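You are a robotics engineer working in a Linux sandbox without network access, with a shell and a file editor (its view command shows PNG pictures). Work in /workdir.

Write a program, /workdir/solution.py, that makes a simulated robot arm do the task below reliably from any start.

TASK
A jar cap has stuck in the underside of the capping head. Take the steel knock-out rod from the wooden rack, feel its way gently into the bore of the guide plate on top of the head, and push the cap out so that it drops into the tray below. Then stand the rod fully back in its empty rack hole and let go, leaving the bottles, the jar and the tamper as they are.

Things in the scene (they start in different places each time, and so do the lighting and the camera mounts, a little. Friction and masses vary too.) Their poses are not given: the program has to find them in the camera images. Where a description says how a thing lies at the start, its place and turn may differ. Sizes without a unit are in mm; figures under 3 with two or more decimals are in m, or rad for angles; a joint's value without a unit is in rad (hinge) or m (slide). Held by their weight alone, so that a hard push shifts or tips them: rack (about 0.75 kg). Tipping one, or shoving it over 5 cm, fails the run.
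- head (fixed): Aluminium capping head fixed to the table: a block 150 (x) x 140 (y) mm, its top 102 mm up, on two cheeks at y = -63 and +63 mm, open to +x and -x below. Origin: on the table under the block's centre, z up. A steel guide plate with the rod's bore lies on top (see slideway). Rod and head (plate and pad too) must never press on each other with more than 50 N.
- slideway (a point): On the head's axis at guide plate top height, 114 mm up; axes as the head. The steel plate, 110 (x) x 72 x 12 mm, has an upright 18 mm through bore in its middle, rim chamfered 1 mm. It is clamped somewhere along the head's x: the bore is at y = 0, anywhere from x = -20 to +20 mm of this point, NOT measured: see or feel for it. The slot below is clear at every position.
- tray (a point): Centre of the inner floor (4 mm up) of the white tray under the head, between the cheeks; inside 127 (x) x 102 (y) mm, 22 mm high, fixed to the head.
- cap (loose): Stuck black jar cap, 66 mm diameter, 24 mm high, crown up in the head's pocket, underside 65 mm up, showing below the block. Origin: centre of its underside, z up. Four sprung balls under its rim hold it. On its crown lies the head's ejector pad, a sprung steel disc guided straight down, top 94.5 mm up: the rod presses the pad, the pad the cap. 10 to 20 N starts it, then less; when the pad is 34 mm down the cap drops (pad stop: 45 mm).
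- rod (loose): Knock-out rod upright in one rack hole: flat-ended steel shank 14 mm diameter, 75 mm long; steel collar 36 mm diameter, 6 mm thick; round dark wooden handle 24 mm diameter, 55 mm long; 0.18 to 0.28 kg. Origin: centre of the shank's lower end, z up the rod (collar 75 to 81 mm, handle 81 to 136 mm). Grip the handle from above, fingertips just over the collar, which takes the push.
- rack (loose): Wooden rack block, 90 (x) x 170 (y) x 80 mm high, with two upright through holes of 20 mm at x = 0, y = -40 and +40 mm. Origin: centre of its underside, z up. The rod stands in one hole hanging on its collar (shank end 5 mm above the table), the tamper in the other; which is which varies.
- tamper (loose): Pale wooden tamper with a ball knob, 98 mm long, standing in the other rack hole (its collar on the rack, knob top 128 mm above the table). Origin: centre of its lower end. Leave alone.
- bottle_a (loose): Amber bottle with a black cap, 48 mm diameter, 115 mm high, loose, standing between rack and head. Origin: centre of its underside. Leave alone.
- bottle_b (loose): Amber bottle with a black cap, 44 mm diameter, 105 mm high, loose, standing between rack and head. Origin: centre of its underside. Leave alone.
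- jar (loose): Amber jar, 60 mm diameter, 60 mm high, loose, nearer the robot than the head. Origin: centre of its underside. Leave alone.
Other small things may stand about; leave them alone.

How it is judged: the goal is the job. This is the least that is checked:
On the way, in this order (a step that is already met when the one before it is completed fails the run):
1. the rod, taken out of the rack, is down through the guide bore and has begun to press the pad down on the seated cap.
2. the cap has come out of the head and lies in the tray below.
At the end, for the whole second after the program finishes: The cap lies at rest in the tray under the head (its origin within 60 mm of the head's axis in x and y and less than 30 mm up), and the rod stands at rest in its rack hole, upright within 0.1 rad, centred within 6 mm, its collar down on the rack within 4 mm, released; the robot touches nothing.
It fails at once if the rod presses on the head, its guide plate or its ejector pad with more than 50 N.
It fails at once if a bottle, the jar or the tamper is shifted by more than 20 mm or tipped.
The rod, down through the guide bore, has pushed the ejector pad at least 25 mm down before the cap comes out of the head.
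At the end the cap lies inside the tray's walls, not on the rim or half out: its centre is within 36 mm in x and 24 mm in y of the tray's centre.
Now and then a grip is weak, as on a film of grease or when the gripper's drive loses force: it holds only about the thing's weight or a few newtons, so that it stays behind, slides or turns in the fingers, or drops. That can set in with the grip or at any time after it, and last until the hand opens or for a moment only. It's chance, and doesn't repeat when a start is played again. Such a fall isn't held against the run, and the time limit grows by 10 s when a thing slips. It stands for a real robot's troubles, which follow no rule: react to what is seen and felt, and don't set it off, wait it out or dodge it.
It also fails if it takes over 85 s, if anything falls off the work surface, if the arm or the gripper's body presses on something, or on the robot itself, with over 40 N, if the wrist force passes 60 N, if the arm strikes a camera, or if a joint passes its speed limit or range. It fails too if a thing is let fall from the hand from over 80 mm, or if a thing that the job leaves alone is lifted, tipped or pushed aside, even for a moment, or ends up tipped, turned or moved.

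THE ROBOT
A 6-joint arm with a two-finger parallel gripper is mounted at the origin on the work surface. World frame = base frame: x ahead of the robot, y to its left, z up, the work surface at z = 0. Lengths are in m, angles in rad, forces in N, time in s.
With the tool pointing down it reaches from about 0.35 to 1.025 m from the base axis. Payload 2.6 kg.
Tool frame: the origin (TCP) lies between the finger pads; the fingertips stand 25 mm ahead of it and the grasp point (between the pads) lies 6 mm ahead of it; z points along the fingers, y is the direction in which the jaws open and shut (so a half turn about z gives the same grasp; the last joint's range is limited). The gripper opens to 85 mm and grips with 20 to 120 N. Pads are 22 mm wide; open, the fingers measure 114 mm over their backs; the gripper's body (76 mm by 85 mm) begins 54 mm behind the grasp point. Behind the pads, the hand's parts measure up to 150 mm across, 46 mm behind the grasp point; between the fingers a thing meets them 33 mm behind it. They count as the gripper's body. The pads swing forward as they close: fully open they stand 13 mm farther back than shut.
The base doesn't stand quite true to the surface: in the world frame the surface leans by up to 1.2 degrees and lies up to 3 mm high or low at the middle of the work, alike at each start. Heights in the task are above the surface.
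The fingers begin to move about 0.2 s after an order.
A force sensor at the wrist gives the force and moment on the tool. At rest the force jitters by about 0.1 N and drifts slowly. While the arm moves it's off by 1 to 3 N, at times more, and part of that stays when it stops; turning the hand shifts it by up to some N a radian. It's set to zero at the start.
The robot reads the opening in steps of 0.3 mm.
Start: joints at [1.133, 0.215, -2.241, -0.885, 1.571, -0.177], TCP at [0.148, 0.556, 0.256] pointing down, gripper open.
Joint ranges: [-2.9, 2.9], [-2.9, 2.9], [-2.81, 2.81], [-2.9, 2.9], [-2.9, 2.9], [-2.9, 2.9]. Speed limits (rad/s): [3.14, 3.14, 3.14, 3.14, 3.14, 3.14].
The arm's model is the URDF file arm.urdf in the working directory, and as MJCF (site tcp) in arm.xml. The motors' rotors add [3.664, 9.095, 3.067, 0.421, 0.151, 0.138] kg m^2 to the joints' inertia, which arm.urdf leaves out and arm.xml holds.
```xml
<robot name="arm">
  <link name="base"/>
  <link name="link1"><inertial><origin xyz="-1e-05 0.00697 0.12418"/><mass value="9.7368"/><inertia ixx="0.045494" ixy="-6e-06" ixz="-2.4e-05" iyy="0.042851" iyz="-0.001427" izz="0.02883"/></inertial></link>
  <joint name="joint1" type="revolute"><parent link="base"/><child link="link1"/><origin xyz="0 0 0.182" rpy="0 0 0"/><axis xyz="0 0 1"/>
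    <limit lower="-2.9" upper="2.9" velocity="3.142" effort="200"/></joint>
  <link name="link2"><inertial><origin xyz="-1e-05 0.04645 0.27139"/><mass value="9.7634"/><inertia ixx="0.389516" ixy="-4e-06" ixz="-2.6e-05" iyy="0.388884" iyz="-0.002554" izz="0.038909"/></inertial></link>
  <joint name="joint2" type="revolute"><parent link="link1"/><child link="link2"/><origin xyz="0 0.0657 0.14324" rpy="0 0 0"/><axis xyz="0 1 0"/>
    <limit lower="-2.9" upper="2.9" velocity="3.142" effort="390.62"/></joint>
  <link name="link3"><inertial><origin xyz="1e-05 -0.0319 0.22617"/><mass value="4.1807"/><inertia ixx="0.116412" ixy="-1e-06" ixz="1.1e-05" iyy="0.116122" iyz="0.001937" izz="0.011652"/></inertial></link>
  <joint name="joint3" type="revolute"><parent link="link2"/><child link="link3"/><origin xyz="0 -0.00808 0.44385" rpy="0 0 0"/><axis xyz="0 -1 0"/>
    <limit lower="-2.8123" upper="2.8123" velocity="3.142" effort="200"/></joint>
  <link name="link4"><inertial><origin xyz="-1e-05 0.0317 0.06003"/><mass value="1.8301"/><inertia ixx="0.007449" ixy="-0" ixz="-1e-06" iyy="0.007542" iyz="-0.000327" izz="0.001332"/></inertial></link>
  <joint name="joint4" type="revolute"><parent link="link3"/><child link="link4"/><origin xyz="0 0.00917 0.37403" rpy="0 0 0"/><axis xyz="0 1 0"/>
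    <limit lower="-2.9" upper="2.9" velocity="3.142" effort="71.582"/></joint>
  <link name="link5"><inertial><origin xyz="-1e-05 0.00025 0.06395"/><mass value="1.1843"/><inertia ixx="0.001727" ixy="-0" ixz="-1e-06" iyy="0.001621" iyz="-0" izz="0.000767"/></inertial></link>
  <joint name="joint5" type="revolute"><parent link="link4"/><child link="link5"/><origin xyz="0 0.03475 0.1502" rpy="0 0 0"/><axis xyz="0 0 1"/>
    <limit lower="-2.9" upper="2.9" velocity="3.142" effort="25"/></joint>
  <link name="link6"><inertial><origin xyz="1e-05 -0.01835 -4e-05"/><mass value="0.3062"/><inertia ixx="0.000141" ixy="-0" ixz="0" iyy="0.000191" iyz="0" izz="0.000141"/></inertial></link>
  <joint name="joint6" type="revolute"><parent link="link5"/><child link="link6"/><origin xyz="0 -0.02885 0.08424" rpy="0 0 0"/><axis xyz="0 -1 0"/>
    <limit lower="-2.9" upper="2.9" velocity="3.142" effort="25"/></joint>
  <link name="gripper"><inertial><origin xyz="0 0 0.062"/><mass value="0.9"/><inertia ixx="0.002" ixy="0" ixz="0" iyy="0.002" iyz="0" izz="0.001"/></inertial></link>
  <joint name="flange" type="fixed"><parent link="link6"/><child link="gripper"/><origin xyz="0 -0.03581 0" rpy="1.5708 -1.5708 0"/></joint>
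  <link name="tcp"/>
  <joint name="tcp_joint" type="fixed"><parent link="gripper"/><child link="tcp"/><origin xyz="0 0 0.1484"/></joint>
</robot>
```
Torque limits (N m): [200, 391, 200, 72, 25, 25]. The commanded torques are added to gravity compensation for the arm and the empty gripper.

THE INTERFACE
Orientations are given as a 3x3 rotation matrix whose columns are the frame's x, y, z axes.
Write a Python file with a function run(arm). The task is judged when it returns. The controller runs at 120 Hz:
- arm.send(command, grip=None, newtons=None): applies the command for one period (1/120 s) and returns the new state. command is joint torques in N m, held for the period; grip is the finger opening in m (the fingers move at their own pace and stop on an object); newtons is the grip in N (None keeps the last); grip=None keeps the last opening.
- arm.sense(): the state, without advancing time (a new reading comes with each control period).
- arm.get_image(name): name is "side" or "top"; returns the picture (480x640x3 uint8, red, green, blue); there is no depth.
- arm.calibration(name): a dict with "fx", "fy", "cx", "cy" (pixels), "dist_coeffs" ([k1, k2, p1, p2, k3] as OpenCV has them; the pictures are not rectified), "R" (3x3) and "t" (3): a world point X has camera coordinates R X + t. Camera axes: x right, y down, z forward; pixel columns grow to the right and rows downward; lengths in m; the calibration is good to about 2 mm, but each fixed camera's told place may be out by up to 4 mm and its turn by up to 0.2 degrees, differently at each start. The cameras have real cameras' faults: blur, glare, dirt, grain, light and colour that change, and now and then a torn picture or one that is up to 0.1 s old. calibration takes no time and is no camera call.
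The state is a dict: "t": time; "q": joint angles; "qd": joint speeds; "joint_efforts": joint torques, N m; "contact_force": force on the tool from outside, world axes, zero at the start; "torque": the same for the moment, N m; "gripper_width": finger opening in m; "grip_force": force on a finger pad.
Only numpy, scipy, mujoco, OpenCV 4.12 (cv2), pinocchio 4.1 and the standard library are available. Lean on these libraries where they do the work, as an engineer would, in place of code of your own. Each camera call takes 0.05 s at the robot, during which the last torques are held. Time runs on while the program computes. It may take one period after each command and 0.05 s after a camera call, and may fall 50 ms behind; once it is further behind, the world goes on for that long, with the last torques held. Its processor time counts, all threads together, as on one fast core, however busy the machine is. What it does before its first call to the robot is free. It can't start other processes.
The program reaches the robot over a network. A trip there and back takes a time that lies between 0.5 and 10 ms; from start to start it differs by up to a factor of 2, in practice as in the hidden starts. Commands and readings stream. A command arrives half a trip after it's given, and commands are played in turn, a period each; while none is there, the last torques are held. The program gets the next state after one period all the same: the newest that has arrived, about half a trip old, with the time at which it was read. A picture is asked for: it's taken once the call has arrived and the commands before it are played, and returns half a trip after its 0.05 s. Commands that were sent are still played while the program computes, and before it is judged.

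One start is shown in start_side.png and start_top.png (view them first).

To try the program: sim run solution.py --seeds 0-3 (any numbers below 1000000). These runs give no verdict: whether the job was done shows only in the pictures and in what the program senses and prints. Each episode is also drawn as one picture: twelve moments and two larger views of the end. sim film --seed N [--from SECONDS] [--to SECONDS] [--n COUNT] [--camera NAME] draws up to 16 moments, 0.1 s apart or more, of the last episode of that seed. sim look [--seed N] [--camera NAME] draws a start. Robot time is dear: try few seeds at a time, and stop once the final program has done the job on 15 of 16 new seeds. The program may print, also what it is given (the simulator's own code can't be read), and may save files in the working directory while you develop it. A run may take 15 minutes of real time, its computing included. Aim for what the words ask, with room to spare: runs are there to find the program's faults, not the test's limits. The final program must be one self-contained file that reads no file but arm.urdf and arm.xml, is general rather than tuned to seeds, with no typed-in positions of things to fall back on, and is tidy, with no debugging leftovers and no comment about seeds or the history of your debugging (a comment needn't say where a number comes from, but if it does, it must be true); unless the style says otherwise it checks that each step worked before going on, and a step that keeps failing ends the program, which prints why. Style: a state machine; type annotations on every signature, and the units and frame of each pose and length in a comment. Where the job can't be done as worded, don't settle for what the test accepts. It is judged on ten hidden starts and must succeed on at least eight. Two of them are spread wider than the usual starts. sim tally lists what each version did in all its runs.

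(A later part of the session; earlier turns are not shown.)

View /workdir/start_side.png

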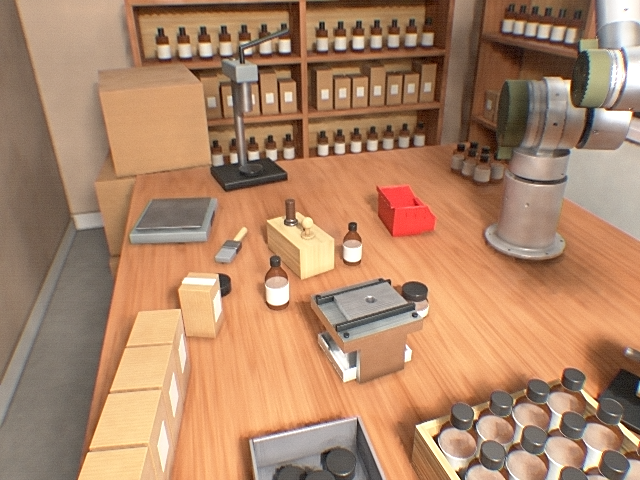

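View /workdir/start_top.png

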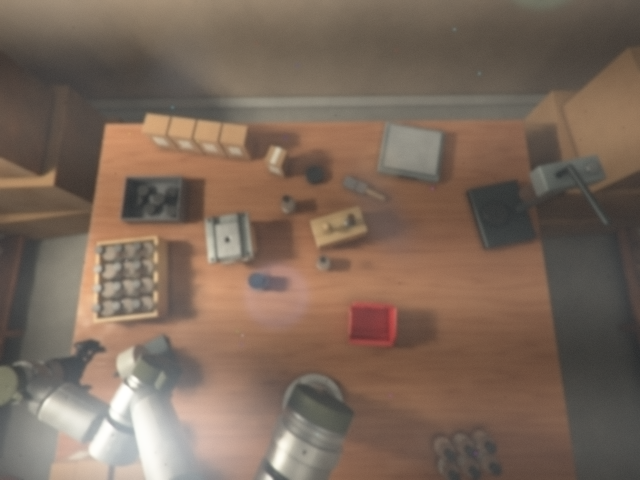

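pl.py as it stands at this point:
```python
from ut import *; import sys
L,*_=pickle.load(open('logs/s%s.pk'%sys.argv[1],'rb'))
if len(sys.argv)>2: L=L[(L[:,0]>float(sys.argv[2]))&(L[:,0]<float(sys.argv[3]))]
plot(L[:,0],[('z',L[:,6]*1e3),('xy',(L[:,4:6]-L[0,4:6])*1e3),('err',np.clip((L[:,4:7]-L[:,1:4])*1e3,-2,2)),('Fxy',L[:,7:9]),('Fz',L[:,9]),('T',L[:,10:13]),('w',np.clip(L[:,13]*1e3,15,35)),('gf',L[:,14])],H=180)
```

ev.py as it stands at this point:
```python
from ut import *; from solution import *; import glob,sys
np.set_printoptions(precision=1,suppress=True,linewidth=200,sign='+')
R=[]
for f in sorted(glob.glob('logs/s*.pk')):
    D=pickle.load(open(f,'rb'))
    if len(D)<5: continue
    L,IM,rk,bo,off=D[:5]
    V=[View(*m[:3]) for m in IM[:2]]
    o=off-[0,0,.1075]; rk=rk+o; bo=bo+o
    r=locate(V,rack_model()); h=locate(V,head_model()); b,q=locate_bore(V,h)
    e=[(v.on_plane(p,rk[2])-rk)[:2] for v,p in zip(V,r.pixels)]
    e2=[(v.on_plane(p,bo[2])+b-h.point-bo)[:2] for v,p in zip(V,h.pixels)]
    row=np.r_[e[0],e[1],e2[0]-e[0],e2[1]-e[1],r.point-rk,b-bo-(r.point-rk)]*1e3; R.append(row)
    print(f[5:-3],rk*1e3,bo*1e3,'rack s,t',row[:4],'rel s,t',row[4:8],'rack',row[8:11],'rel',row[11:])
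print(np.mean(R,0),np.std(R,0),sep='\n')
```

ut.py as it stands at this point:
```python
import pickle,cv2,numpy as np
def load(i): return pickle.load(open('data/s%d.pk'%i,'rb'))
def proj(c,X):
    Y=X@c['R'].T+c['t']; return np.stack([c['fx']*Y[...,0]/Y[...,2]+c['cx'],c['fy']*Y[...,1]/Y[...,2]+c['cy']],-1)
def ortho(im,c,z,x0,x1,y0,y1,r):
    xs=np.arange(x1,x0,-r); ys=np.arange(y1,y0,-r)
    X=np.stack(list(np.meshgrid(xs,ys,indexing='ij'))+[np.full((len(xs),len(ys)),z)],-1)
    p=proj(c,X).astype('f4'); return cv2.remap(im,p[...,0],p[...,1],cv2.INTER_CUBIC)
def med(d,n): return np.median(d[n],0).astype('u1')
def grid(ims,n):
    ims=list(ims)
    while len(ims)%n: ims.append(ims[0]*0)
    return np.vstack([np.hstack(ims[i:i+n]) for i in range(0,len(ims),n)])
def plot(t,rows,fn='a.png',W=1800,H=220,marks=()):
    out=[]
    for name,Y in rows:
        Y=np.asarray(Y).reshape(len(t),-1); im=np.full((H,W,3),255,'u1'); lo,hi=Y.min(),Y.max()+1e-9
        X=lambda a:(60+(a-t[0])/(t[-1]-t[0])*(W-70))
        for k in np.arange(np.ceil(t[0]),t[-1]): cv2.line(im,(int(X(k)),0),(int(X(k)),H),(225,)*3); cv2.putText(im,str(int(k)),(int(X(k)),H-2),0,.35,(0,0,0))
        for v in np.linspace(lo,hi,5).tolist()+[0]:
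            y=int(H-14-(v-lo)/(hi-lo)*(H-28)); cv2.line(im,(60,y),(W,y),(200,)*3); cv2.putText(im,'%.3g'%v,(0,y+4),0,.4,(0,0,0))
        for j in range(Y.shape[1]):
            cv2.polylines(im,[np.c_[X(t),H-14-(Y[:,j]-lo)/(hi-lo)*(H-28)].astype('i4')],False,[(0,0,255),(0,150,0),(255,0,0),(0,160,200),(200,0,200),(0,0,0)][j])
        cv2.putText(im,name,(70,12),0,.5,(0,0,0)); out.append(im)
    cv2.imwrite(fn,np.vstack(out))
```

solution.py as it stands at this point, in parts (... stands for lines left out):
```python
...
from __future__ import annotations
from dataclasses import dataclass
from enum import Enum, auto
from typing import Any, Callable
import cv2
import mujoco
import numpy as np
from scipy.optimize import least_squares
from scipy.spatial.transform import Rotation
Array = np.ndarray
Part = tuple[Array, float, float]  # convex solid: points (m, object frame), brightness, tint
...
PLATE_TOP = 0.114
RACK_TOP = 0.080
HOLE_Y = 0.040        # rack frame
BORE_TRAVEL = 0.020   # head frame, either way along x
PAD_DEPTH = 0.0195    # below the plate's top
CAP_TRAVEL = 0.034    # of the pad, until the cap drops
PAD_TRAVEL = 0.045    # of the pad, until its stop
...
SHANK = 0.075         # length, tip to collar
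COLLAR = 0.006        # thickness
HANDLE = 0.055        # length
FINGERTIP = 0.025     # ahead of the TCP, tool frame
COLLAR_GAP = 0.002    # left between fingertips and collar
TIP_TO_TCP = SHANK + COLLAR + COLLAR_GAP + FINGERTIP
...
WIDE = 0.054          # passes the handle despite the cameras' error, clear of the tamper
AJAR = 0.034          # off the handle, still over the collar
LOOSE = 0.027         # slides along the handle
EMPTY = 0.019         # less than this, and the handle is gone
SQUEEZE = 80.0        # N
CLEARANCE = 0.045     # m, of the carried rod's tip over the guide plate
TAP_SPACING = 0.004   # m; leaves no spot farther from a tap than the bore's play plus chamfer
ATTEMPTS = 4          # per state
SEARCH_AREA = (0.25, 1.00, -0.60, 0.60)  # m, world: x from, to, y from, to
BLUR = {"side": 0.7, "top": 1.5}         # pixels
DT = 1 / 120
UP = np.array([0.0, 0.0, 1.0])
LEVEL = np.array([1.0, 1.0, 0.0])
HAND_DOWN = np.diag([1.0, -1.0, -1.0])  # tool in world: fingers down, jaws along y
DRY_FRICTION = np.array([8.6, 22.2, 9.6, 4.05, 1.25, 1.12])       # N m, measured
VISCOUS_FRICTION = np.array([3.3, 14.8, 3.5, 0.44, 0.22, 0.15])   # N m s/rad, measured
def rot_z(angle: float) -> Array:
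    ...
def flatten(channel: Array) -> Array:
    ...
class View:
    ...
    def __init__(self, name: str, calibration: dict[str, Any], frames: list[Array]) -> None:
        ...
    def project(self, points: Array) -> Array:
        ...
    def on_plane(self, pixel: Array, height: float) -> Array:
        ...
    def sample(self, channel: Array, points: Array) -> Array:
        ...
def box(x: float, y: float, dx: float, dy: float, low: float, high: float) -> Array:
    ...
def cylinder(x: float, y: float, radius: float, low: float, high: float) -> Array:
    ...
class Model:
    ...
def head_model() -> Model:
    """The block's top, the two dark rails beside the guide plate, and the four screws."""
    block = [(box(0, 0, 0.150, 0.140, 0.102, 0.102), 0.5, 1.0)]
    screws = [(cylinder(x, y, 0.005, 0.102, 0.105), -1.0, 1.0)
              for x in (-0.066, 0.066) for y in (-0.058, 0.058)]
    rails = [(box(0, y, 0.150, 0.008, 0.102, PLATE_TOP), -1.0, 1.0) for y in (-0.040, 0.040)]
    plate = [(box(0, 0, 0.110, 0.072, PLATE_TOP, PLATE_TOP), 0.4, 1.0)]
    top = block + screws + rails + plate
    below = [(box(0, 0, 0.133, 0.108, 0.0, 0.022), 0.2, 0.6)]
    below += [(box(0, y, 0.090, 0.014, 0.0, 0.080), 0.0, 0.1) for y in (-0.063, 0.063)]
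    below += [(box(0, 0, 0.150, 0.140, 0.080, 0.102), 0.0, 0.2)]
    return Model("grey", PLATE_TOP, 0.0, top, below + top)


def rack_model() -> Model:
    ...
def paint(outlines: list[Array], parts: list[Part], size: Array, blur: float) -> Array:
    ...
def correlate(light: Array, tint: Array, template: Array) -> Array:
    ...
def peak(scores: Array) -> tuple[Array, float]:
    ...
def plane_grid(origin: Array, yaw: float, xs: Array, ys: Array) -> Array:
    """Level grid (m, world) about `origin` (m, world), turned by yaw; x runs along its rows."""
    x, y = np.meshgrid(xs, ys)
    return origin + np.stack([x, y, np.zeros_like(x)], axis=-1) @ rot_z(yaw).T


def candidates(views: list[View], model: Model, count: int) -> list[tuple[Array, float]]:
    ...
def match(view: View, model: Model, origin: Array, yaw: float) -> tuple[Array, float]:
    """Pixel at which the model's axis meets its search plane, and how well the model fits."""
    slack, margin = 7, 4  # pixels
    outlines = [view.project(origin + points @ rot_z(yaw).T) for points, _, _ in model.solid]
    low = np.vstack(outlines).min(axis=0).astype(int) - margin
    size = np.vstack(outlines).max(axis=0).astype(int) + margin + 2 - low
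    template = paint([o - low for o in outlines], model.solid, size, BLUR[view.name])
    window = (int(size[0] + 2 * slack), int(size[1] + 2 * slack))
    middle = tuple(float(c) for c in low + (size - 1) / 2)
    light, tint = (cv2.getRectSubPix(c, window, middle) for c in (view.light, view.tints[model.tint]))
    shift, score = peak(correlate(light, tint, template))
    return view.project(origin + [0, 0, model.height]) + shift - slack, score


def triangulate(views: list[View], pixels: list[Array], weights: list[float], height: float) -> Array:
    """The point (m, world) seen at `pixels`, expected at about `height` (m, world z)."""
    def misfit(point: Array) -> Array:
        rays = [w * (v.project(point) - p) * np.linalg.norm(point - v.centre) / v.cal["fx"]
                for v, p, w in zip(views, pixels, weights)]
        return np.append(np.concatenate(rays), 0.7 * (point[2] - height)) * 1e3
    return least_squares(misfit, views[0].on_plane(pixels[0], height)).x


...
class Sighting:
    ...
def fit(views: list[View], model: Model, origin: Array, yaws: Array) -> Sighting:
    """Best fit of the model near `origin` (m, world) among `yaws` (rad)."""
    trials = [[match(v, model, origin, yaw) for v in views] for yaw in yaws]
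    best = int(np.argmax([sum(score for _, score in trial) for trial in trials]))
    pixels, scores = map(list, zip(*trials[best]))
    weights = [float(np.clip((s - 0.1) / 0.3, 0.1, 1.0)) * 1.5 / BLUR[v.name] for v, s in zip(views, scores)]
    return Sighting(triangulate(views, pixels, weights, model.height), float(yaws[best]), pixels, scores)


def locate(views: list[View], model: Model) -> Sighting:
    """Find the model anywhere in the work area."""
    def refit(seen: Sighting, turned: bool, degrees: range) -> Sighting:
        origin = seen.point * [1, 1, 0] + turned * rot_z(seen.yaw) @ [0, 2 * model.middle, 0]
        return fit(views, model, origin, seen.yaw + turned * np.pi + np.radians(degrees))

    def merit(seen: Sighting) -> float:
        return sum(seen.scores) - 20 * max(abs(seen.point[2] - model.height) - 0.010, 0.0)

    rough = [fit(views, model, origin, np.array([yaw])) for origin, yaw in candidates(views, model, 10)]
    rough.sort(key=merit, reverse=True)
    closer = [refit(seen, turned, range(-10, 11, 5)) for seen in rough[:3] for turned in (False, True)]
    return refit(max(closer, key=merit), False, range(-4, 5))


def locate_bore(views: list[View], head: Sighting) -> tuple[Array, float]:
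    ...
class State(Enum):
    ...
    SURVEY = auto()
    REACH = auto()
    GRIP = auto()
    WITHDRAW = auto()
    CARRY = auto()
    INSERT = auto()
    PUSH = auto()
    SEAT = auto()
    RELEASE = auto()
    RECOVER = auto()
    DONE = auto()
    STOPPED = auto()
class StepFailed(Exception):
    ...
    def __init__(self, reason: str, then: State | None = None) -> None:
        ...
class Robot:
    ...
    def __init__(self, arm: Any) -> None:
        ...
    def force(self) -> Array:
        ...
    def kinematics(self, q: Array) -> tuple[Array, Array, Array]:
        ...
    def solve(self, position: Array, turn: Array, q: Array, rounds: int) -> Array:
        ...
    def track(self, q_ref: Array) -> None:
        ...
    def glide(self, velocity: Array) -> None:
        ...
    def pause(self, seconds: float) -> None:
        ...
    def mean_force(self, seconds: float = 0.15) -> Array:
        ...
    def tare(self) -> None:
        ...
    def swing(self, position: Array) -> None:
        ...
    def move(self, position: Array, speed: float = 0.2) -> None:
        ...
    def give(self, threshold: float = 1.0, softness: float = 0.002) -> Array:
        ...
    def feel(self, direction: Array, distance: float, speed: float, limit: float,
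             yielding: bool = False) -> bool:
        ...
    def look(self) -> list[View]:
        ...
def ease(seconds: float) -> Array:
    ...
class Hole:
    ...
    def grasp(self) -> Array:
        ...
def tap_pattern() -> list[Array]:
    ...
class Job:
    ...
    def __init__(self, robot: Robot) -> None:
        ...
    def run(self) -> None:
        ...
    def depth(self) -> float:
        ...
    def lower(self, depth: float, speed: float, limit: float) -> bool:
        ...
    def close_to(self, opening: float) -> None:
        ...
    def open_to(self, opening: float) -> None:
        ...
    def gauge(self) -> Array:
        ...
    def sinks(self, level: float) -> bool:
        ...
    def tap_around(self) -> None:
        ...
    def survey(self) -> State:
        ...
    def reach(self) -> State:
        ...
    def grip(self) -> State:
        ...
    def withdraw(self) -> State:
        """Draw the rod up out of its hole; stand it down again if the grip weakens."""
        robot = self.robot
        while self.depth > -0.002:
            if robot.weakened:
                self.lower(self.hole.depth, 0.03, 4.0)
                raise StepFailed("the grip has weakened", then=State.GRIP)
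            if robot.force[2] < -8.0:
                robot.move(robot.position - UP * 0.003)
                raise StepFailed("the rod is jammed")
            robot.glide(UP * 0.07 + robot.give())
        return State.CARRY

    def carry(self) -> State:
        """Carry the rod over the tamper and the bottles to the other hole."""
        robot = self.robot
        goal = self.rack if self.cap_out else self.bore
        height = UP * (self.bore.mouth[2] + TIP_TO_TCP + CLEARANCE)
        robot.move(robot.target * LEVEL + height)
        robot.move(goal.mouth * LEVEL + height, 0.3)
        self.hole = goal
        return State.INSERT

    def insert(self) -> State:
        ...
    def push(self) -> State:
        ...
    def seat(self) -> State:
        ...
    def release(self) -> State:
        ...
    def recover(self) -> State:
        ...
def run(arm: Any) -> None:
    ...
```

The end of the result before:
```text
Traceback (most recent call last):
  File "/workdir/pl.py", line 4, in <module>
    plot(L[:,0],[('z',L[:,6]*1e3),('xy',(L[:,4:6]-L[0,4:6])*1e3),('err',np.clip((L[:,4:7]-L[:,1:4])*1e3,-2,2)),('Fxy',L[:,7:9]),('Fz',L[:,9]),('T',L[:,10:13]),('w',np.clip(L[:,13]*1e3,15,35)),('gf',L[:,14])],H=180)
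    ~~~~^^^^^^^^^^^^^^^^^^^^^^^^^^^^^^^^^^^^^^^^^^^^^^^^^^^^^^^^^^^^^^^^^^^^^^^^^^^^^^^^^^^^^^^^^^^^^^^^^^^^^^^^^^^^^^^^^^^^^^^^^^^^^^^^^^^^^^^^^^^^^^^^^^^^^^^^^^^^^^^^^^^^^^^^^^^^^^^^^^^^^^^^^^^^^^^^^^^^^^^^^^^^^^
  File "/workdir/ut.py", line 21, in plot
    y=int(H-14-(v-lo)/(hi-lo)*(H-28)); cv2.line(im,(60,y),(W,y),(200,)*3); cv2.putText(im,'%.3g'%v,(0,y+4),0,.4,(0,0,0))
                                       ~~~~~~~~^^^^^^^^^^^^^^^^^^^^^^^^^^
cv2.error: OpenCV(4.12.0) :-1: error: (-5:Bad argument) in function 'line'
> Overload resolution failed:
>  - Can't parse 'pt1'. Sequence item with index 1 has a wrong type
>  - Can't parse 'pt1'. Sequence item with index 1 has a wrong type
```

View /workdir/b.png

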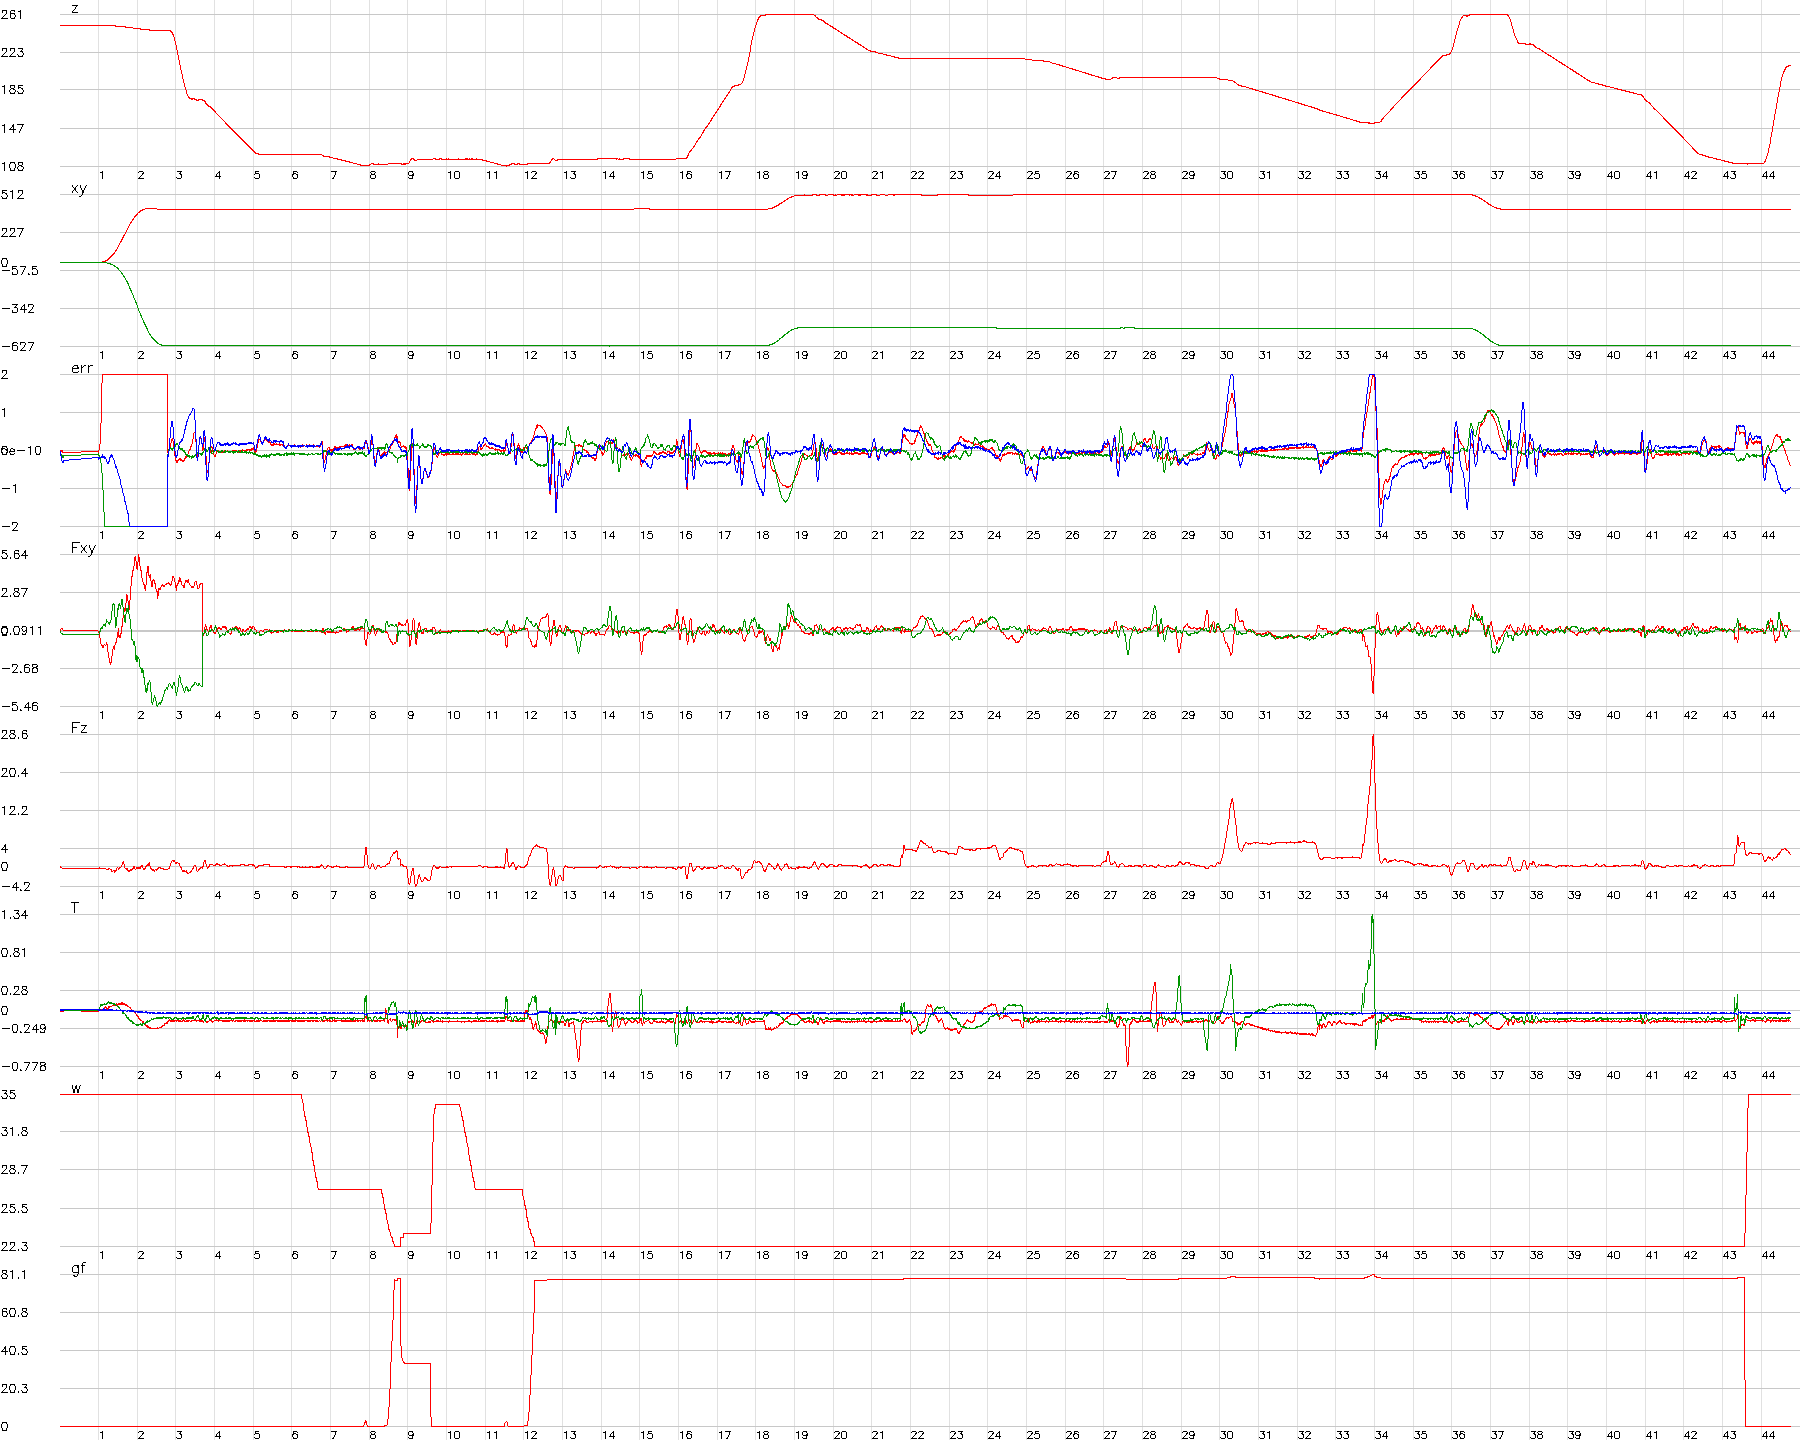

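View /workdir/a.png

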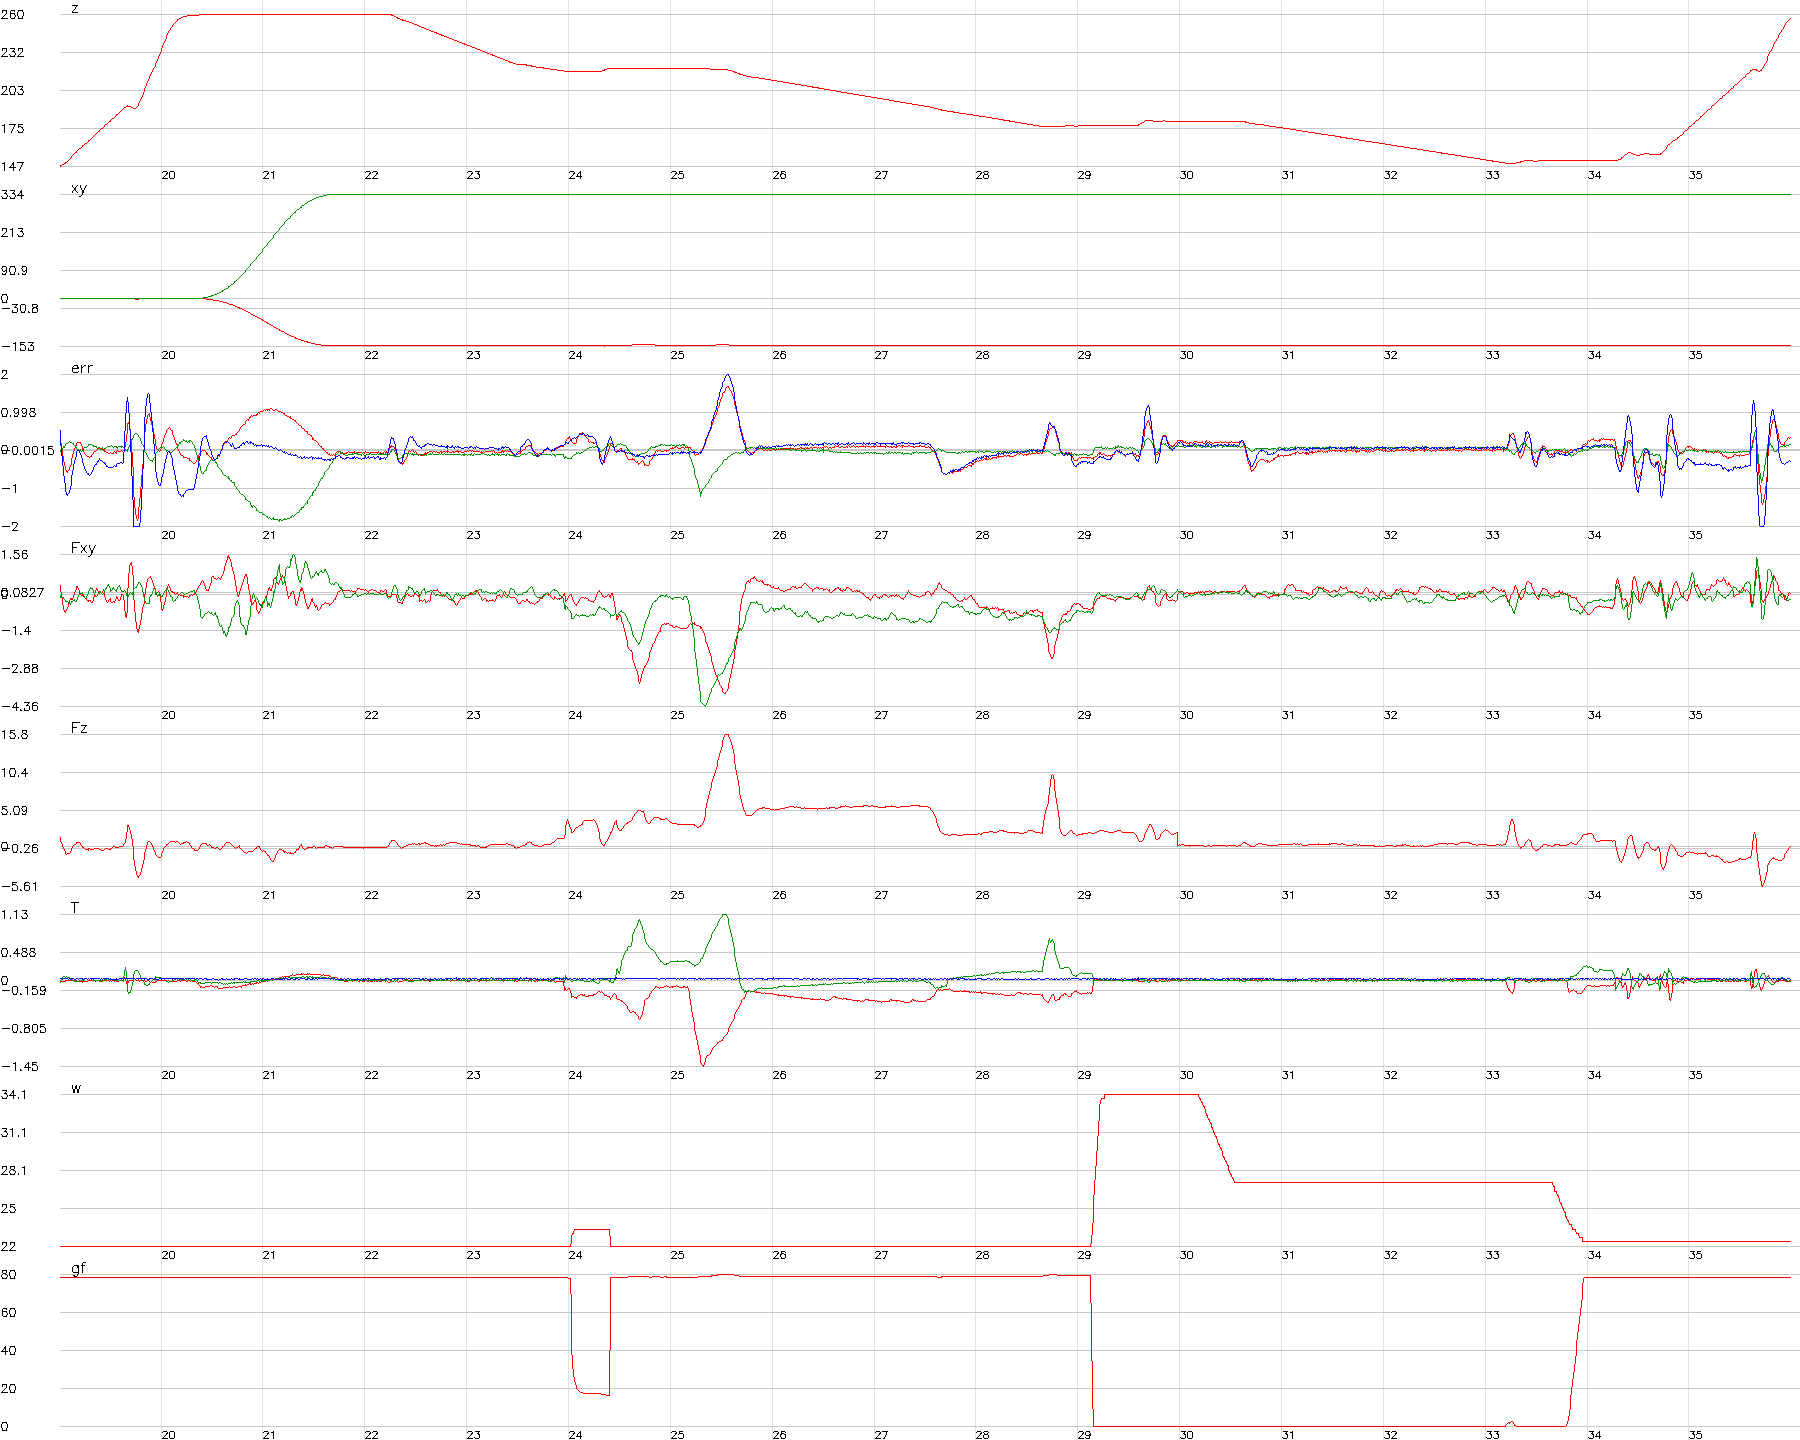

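```bash
cd /workdir; sed -i 's/Y.max()+1e-9/Y.max()+1e-2/' ut.py; python pl.py 172210 19 28; python - <<'E'
from ut import *
L,*_=pickle.load(open('logs/s172210.pk','rb'))
k=(L[:,0]>19)&(L[:,0]<53); print((L[k][-1,4:6]-L[k][0,4:6])*1e3)
E
```

View /workdir/a.png

```text
[ 8.42628495 -7.00765275]
```

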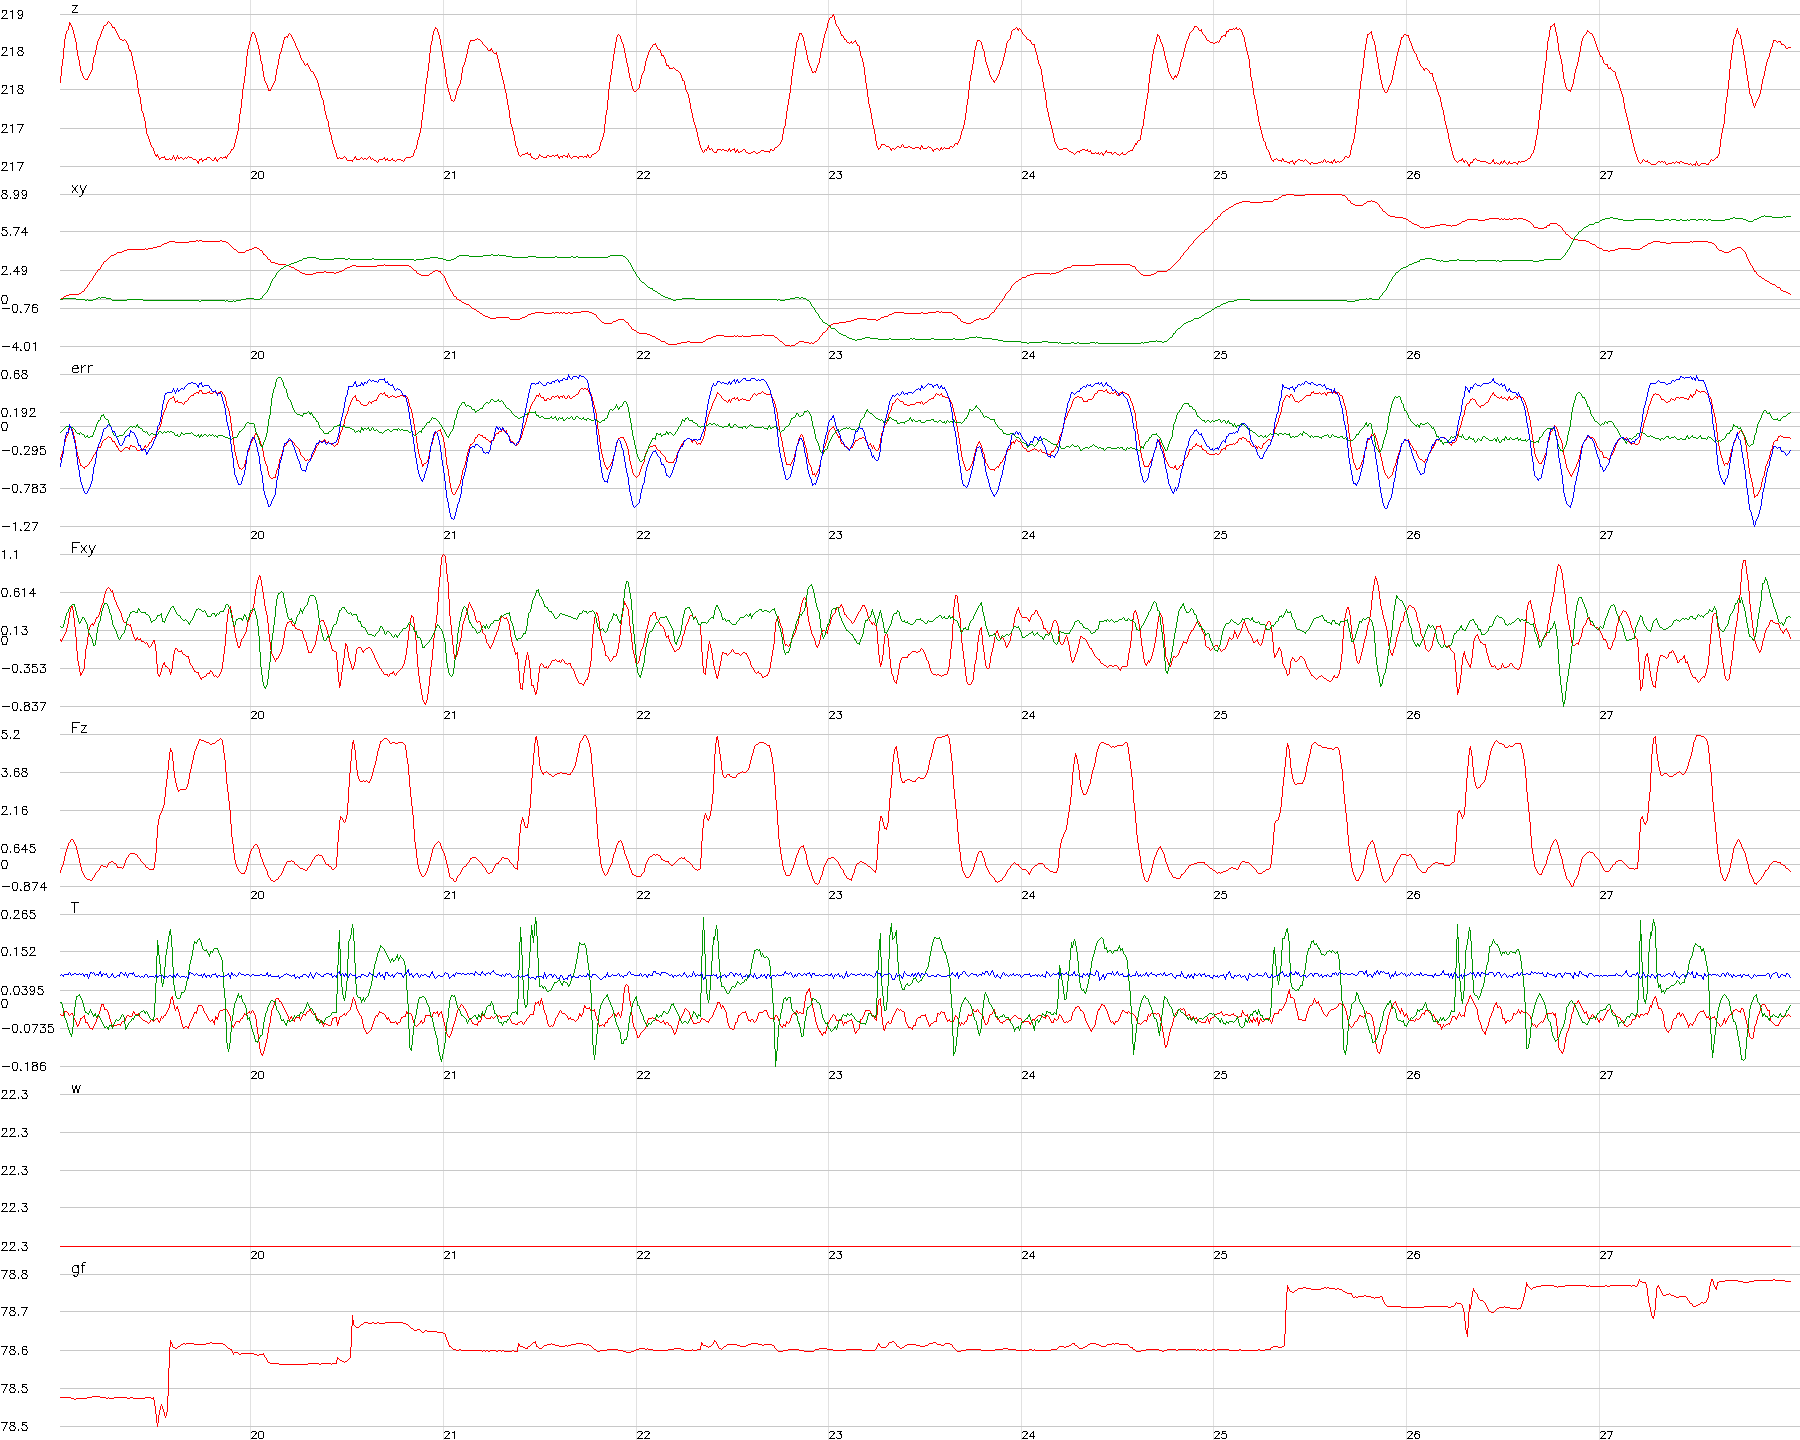

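```bash
cd /workdir; python - <<'E'
s=open('part_job.py').read()
s=s.replace('''"""Draw the rod up out of its hole; stand it down again if the grip weakens."""
        robot = self.robot
        while self.depth > -0.002:
            if robot.weakened:''','''"""Draw the rod up to carrying height; stand it down again if the grip weakens in the hole."""
        robot = self.robot
        height = self.bore.mouth[2] + TIP_TO_TCP + CLEARANCE  # m, world z of the TCP
        while (left := height - robot.target[2]) > 0.0005:
            if robot.weakened and self.depth > 0.008:''')
s=s.replace('''            robot.glide(UP * 0.07 + robot.give())
''','''            speed = min(robot.velocity[2] + 0.02, 0.08, 0.004 + 6 * left)
            robot.glide(UP * speed + robot.give())
''')
s=s.replace('''        height = UP * (self.bore.mouth[2] + TIP_TO_TCP + CLEARANCE)
        robot.move(robot.target * LEVEL + height)
        robot.move(goal.mouth * LEVEL + height, 0.3)
''','''        robot.move(goal.mouth * LEVEL + robot.target * UP, 0.3)
''')
open('part_job.py','w').write(s)
s=open('part_vis.py').read()
s=s.replace('''"""The block's top, the two dark rails beside the guide plate, and the four screws."""''','''"""Block, screws, dark rails and guide plate, over the cheeks and the tray."""''')
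s=s.replace('''    def refit(seen: Sighting, turned: bool, degrees: range) -> Sighting:
''','''    def refit(seen: Sighting, turned: bool, degrees: range) -> Sighting:
        """Fit again over nearby yaws, end for end if `turned`."""
''').replace('''    def merit(seen: Sighting) -> float:
''','''    def merit(seen: Sighting) -> float:
        """Correlation, less a penalty if the views put the thing at the wrong height."""
''').replace('''    def misfit(point: Array) -> Array:
''','''    def misfit(point: Array) -> Array:
        """Weighted distances (mm) of `point` (m, world) from the rays and the height."""
''')
s=s.replace('''        weights = [float(np.clip''','XX').replace('''    weights = [float(np.clip((s - 0.1) / 0.3, 0.1, 1.0)) * 1.5 / BLUR[v.name] for v, s in zip(views, scores)]
    return Sighting(triangulate(views, pixels, weights, model.height), float(yaws[best]), pixels, scores)''','''    weights = [float(np.clip((score - 0.1) / 0.3, 0.1, 1.0)) * 1.5 / BLUR[view.name]
               for view, score in zip(views, scores)]
    point = triangulate(views, pixels, weights, model.height)
    return Sighting(point, float(yaws[best]), pixels, scores)''')
s=s.replace('''"""Pixel at which the model's axis meets its search plane, and how well the model fits."""''','''"""Fit near `origin` (m, world): the pixel of the model's axis in its search plane, and the score."""''')
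s=s.replace('''turned by yaw; x runs along its rows."""''','''turned by `yaw` (rad); `xs` (m) runs along its rows."""''')
open('part_vis.py','w').write(s)
E
cat part_head.py part_vis.py part_ctl.py part_job.py > solution.py; sed -n 1,62p solution.py; sed -n '/======== Moving/,/======== The job/p' solution.py; awk 'length>110' solution.py; python ev.py | tail -2;  sim run solution.py --seeds 100-107
```

```text
"""Knock a stuck cap out of the capping head with the rod, and put the rod back in its rack.

Lengths are in m, angles in rad, forces in N, times in s. "World" is the arm's base frame.
"""
from __future__ import annotations

from dataclasses import dataclass
from enum import Enum, auto
from typing import Any, Callable

import cv2
import mujoco
import numpy as np
from scipy.optimize import least_squares
from scipy.spatial.transform import Rotation

Array = np.ndarray
Part = tuple[Array, float, float]  # convex solid: points (m, object frame), brightness, tint

# The scene: m, with heights above the table.
PLATE_TOP = 0.114
RACK_TOP = 0.080
HOLE_Y = 0.040        # rack frame
BORE_TRAVEL = 0.020   # head frame, either way along x
PAD_DEPTH = 0.0195    # below the plate's top
CAP_TRAVEL = 0.034    # of the pad, until the cap drops
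PAD_TRAVEL = 0.045    # of the pad, until its stop

# The rod and the hand: m.
SHANK = 0.075         # length, tip to collar
COLLAR = 0.006        # thickness
HANDLE = 0.055        # length
FINGERTIP = 0.025     # ahead of the TCP, tool frame
COLLAR_GAP = 0.002    # left between fingertips and collar
TIP_TO_TCP = SHANK + COLLAR + COLLAR_GAP + FINGERTIP

# Finger openings: m.
WIDE = 0.054          # passes the handle despite the cameras' error, clear of the tamper
AJAR = 0.034          # off the handle, still over the collar
LOOSE = 0.027         # slides along the handle
EMPTY = 0.019         # less than this, and the handle is gone

SQUEEZE = 80.0        # N
CLEARANCE = 0.045     # m, of the carried rod's tip over the guide plate
TAP_SPACING = 0.004   # m; leaves no spot farther from a tap than the bore's play plus chamfer
ATTEMPTS = 4          # per state

SEARCH_AREA = (0.25, 1.00, -0.60, 0.60)  # m, world: x from, to, y from, to
BLUR = {"side": 0.7, "top": 1.5}         # pixels

DT = 1 / 120
UP = np.array([0.0, 0.0, 1.0])
LEVEL = np.array([1.0, 1.0, 0.0])
HAND_DOWN = np.diag([1.0, -1.0, -1.0])  # tool in world: fingers down, jaws along y
DRY_FRICTION = np.array([8.6, 22.2, 9.6, 4.05, 1.25, 1.12])       # N m, measured
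VISCOUS_FRICTION = np.array([3.3, 14.8, 3.5, 0.44, 0.22, 0.15])   # N m s/rad, measured


# ======== Seeing

def rot_z(angle: float) -> Array:
    """Rotation by `angle` (rad) about z."""
# ======== Moving

class State(Enum):
    """The steps of the job."""
    SURVEY = auto()
    REACH = auto()
    GRIP = auto()
    WITHDRAW = auto()
    CARRY = auto()
    INSERT = auto()
    PUSH = auto()
    SEAT = auto()
    RELEASE = auto()
    RECOVER = auto()
    DONE = auto()
    STOPPED = auto()


class StepFailed(Exception):
    """A step did not do what it should. `then` is the state to go on in; None repeats the step."""

    def __init__(self, reason: str, then: State | None = None) -> None:
        super().__init__(reason)
        self.then = then


class Robot:
    """Position control of the TCP, with moves that yield to the wrist force."""

    def __init__(self, arm: Any) -> None:
        self.model = mujoco.MjModel.from_xml_path("arm.xml")
        self.data = mujoco.MjData(self.model)
        self.arm = arm
        self.state = arm.sense()
        self.q_ref = np.array(self.state["q"])
        self.qd_ref = np.zeros(6)
        self.integral = np.zeros(6)                              # N m
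        self.target, self.turn, _ = self.kinematics(self.q_ref)  # commanded TCP pose: m, world
        self.position = self.target.copy()                       # measured TCP: m, world
        self.velocity = np.zeros(3)                              # commanded: m/s, world
        self.smoothed = np.zeros(3)                              # wrist force: N, world
        self.zero = np.zeros(3)                                  # its tare: N, world
        self.opening = 0.085                                     # commanded: m
        self.holding = False                                     # the rod should be in the hand
        self.weakened = False                                    # the grip has sagged since closing

    @property
    def force(self) -> Array:
        """Force on the tool since the last tare (N, world)."""
        return self.smoothed - self.zero

    def kinematics(self, q: Array) -> tuple[Array, Array, Array]:
        """TCP position (m, world), orientation and Jacobian at the joint angles `q`."""
        self.data.qpos[:] = q
        mujoco.mj_kinematics(self.model, self.data)
        mujoco.mj_comPos(self.model, self.data)
        jacobian = np.zeros((6, 6))
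        mujoco.mj_jacSite(self.model, self.data, jacobian[:3], jacobian[3:], 0)
        return self.data.site_xpos[0].copy(), self.data.site_xmat[0].reshape(3, 3).copy(), jacobian

    def solve(self, position: Array, turn: Array, q: Array, rounds: int) -> Array:
        """Joint angles near `q` for a TCP pose (m, world)."""
        for _ in range(rounds):
            here, facing, jacobian = self.kinematics(q)
            error = np.append(position - here, Rotation.from_matrix(turn @ facing.T).as_rotvec())
            change = np.linalg.solve(jacobian.T @ jacobian + 1e-6 * np.eye(6), jacobian.T @ error)
            q = q + change * min(1.0, 0.3 / (np.abs(change).max() + 1e-12))
        return q

    def track(self, q_ref: Array) -> None:
        """One period of computed-torque control towards `q_ref` (rad), watching the grip."""
        qd_ref = (q_ref - self.q_ref) / DT
        qdd_ref = np.clip((qd_ref - self.qd_ref) / DT, -12.0, 12.0)
        self.q_ref, self.qd_ref = q_ref, qd_ref
        self.data.qpos[:] = self.state["q"]
        mujoco.mj_forward(self.model, self.data)
        inertia = np.zeros((6, 6))
        mujoco.mj_fullM(self.model, self.data, inertia)
        error = q_ref - 1.5 * DT * qd_ref - self.state["q"]  # the reading lags the command
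        self.integral += inertia @ error * 1500.0 * DT
        self.integral = np.clip(self.integral * (1 - 0.5 * DT), -DRY_FRICTION, DRY_FRICTION)
        friction = 0.95 * DRY_FRICTION * np.tanh((qd_ref + 10.0 * error) / 0.003)
        torque = inertia @ (qdd_ref + 500.0 * error + 36.0 * (qd_ref - self.state["qd"]))
        torque += self.integral + friction + VISCOUS_FRICTION * qd_ref
        self.state = self.arm.send(torque, grip=self.opening, newtons=SQUEEZE)
        self.position = self.kinematics(self.state["q"])[0]
        self.smoothed += 0.35 * (self.state["contact_force"] - self.smoothed)
        if self.holding:
            self.weakened |= bool(self.state["grip_force"] < 0.9 * SQUEEZE)
            if self.state["gripper_width"] < EMPTY:
                self.holding = False
                self.velocity = self.kinematics(q_ref)[2][:3] @ qd_ref
                raise StepFailed("the rod has slipped from the fingers", then=State.RECOVER)

    def glide(self, velocity: Array) -> None:
        """One period at `velocity` (m/s, world), eased in."""
        self.velocity += np.clip(0.25 * (velocity - self.velocity), -2.5 * DT, 2.5 * DT)
        self.target = self.target + self.velocity * DT
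        self.track(self.solve(self.target, self.turn, self.q_ref, 2))

    def pause(self, seconds: float) -> None:
        """Come to rest and stay."""
        for _ in range(round(seconds / DT)):
            self.glide(np.zeros(3))

    def mean_force(self, seconds: float = 0.15) -> Array:
        """Average force at rest (N, world)."""
        readings = []
        for _ in range(round(seconds / DT)):
            self.glide(np.zeros(3))
            readings.append(self.force)
        return np.mean(readings, axis=0)

    def tare(self) -> None:
        """Take the present force as zero."""
        self.pause(0.1)
        self.zero = self.zero + self.mean_force()

    def swing(self, position: Array) -> None:
        """Joint-space move around the base to `position` (m, world), ending in HAND_DOWN."""
        start = self.q_ref
        guess = start.copy()
        guess[0] += np.arctan2(position[1], position[0]) - np.arctan2(self.target[1], self.target[0])
        guess[5] = guess[0]  # the last joint undoes the base's turn
        goal = self.solve(position, HAND_DOWN, guess, 40)
        for share in ease(max(np.abs(goal - start).max() / 0.8, 1.0)):
            self.track(start + share * (goal - start))
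        self.target, self.turn, self.velocity = position.copy(), HAND_DOWN, np.zeros(3)

    def move(self, position: Array, speed: float = 0.2) -> None:
        """Straight move to `position` (m, world) at a mean `speed` (m/s)."""
        start = self.target
        length = float(np.linalg.norm(position - start))
        self.velocity = np.zeros(3)
        for share in ease(max(length / speed, np.sqrt(6 * length), 0.2)):  # under 1 m/s^2
            self.target = start + share * (position - start)
            self.track(self.solve(self.target, self.turn, self.q_ref, 2))

    def give(self, threshold: float = 1.0, softness: float = 0.002) -> Array:
        """Level velocity (m/s, world) that yields to side force over `threshold` (N), by m/s per N."""
        side = self.force * LEVEL
        size = np.linalg.norm(side)
        return side / (size + 1e-9) * min(max(size - threshold, 0.0) * softness, 0.02)

    def feel(self, direction: Array, distance: float, speed: float, limit: float,
             yielding: bool = False) -> bool:
        """Go `distance` (m) along a world direction at `speed` (m/s); True if `limit` (N) stopped it."""
        start = self.target
        while (left := distance - (self.target - start) @ direction) > 0.0002:
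            if -self.force @ direction > limit:
                self.velocity = np.zeros(3)
                return True
            self.glide(direction * min(speed, 0.004 + 8 * left) + yielding * self.give())
        return False

    def look(self) -> list[View]:
        """Views from both cameras, each the median of three pictures."""
        self.pause(0.1)
        return [View(name, self.arm.calibration(name), [self.arm.get_image(name) for _ in range(3)])
                for name in ("side", "top")]


def ease(seconds: float) -> Array:
    """Minimum-jerk progress from 0 to 1, one value per period."""
    u = np.linspace(0, 1, round(seconds / DT) + 1)[1:]
    return u ** 3 * (10 - 15 * u + 6 * u * u)


# ======== The job
    """Level grid (m, world) about `origin` (m, world), turned by `yaw` (rad); `xs` (m) runs along its rows."""
[-0.8 -1.5 +1.9 -0.7 -0.5 +2.1 -4.2 -1.  -0.2 -0.3 +0.6 -1.4 +0.1 -0. ]
[+1.8 +7.6 +3.2 +1.7 +1.6 +3.7 +3.4 +1.5 +0.8 +2.4 +2.8 +1.5 +1.4 +1.1]
seed 100: ran (21.17 s, 0.59 s of it while the program computed)
  peaks (forces smoothed over 0.04 s; joint_speed as a share of its limit): {'wrist_N': 11.95, 'joint_speed': 0.48}
  printed:
    10.6 s, WITHDRAW: the grip has weakened
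    13.9 s, GRIP: there is no collar under the fingertips
    15.8 s, GRIP: there is no collar under the fingertips
    17.7 s, GRIP: there is no collar under the fingertips
    19.7 s, GRIP: there is no collar under the fingertips
    GRIP has failed 4 times.
    Stopped: the job is not done.
seed 101: ran (37.3 s, 0.5 s of it while the program computed)
  peaks (forces smoothed over 0.04 s; joint_speed as a share of its limit): {'wrist_N': 10.99, 'joint_speed': 0.48}
  printed:
    Done: the cap is pushed out and the rod is back in the rack.
seed 102: ran (37.91 s, 0.54 s of it while the program computed)
  peaks (forces smoothed over 0.04 s; joint_speed as a share of its limit): {'wrist_N': 12.18, 'joint_speed': 0.48}
  printed:
    Done: the cap is pushed out and the rod is back in the rack.
seed 103: ran (16.29 s, 0.58 s of it while the program computed)
  peaks (forces smoothed over 0.04 s; joint_speed as a share of its limit): {'wrist_N': 1.61, 'joint_speed': 0.48}
  printed:
    9.0 s, GRIP: there is no collar under the fingertips
    10.9 s, GRIP: there is no collar under the fingertips
    12.9 s, GRIP: there is no collar under the fingertips
    14.8 s, GRIP: there is no collar under the fingertips
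    GRIP has failed 4 times.
    Stopped: the job is not done.
seed 104: ran (38.03 s, 0.64 s of it while the program computed)
  peaks (forces smoothed over 0.04 s; joint_speed as a share of its limit): {'wrist_N': 11.81, 'joint_speed': 0.48}
  printed:
    Done: the cap is pushed out and the rod is back in the rack.
seed 105: ran (41.23 s, 0.53 s of it while the program computed)
  peaks (forces smoothed over 0.04 s; joint_speed as a share of its limit): {'wrist_N': 11.32, 'joint_speed': 0.48}
  printed:
    Done: the cap is pushed out and the rod is back in the rack.
seed 106: ran (36.53 s, 0.52 s of it while the program computed)
  peaks (forces smoothed over 0.04 s; joint_speed as a share of its limit): {'wrist_N': 11.55, 'joint_speed': 0.48}
  printed:
    Done: the cap is pushed out and the rod is back in the rack.
seed 107: ran (41.59 s, 0.52 s of it while the program computed)
  peaks (forces smoothed over 0.04 s; joint_speed as a share of its limit): {'wrist_N': 10.62, 'joint_speed': 0.48}
  printed:
    Done: the cap is pushed out and the rod is back in the rack.
seed 100 drawn, picture: /workdir/pics/film_49_100.png
seed 101 drawn, picture: /workdir/pics/film_49_101.png
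seed 102 drawn, picture: /workdir/pics/film_49_102.png
seed 103 drawn, picture: /workdir/pics/film_49_103.png
seed 104 drawn, picture: /workdir/pics/film_49_104.png
seed 105 drawn, picture: /workdir/pics/film_49_105.png
seed 106 drawn, picture: /workdir/pics/film_49_106.png
seed 107 drawn, picture: /workdir/pics/film_49_107.png
8 run
```

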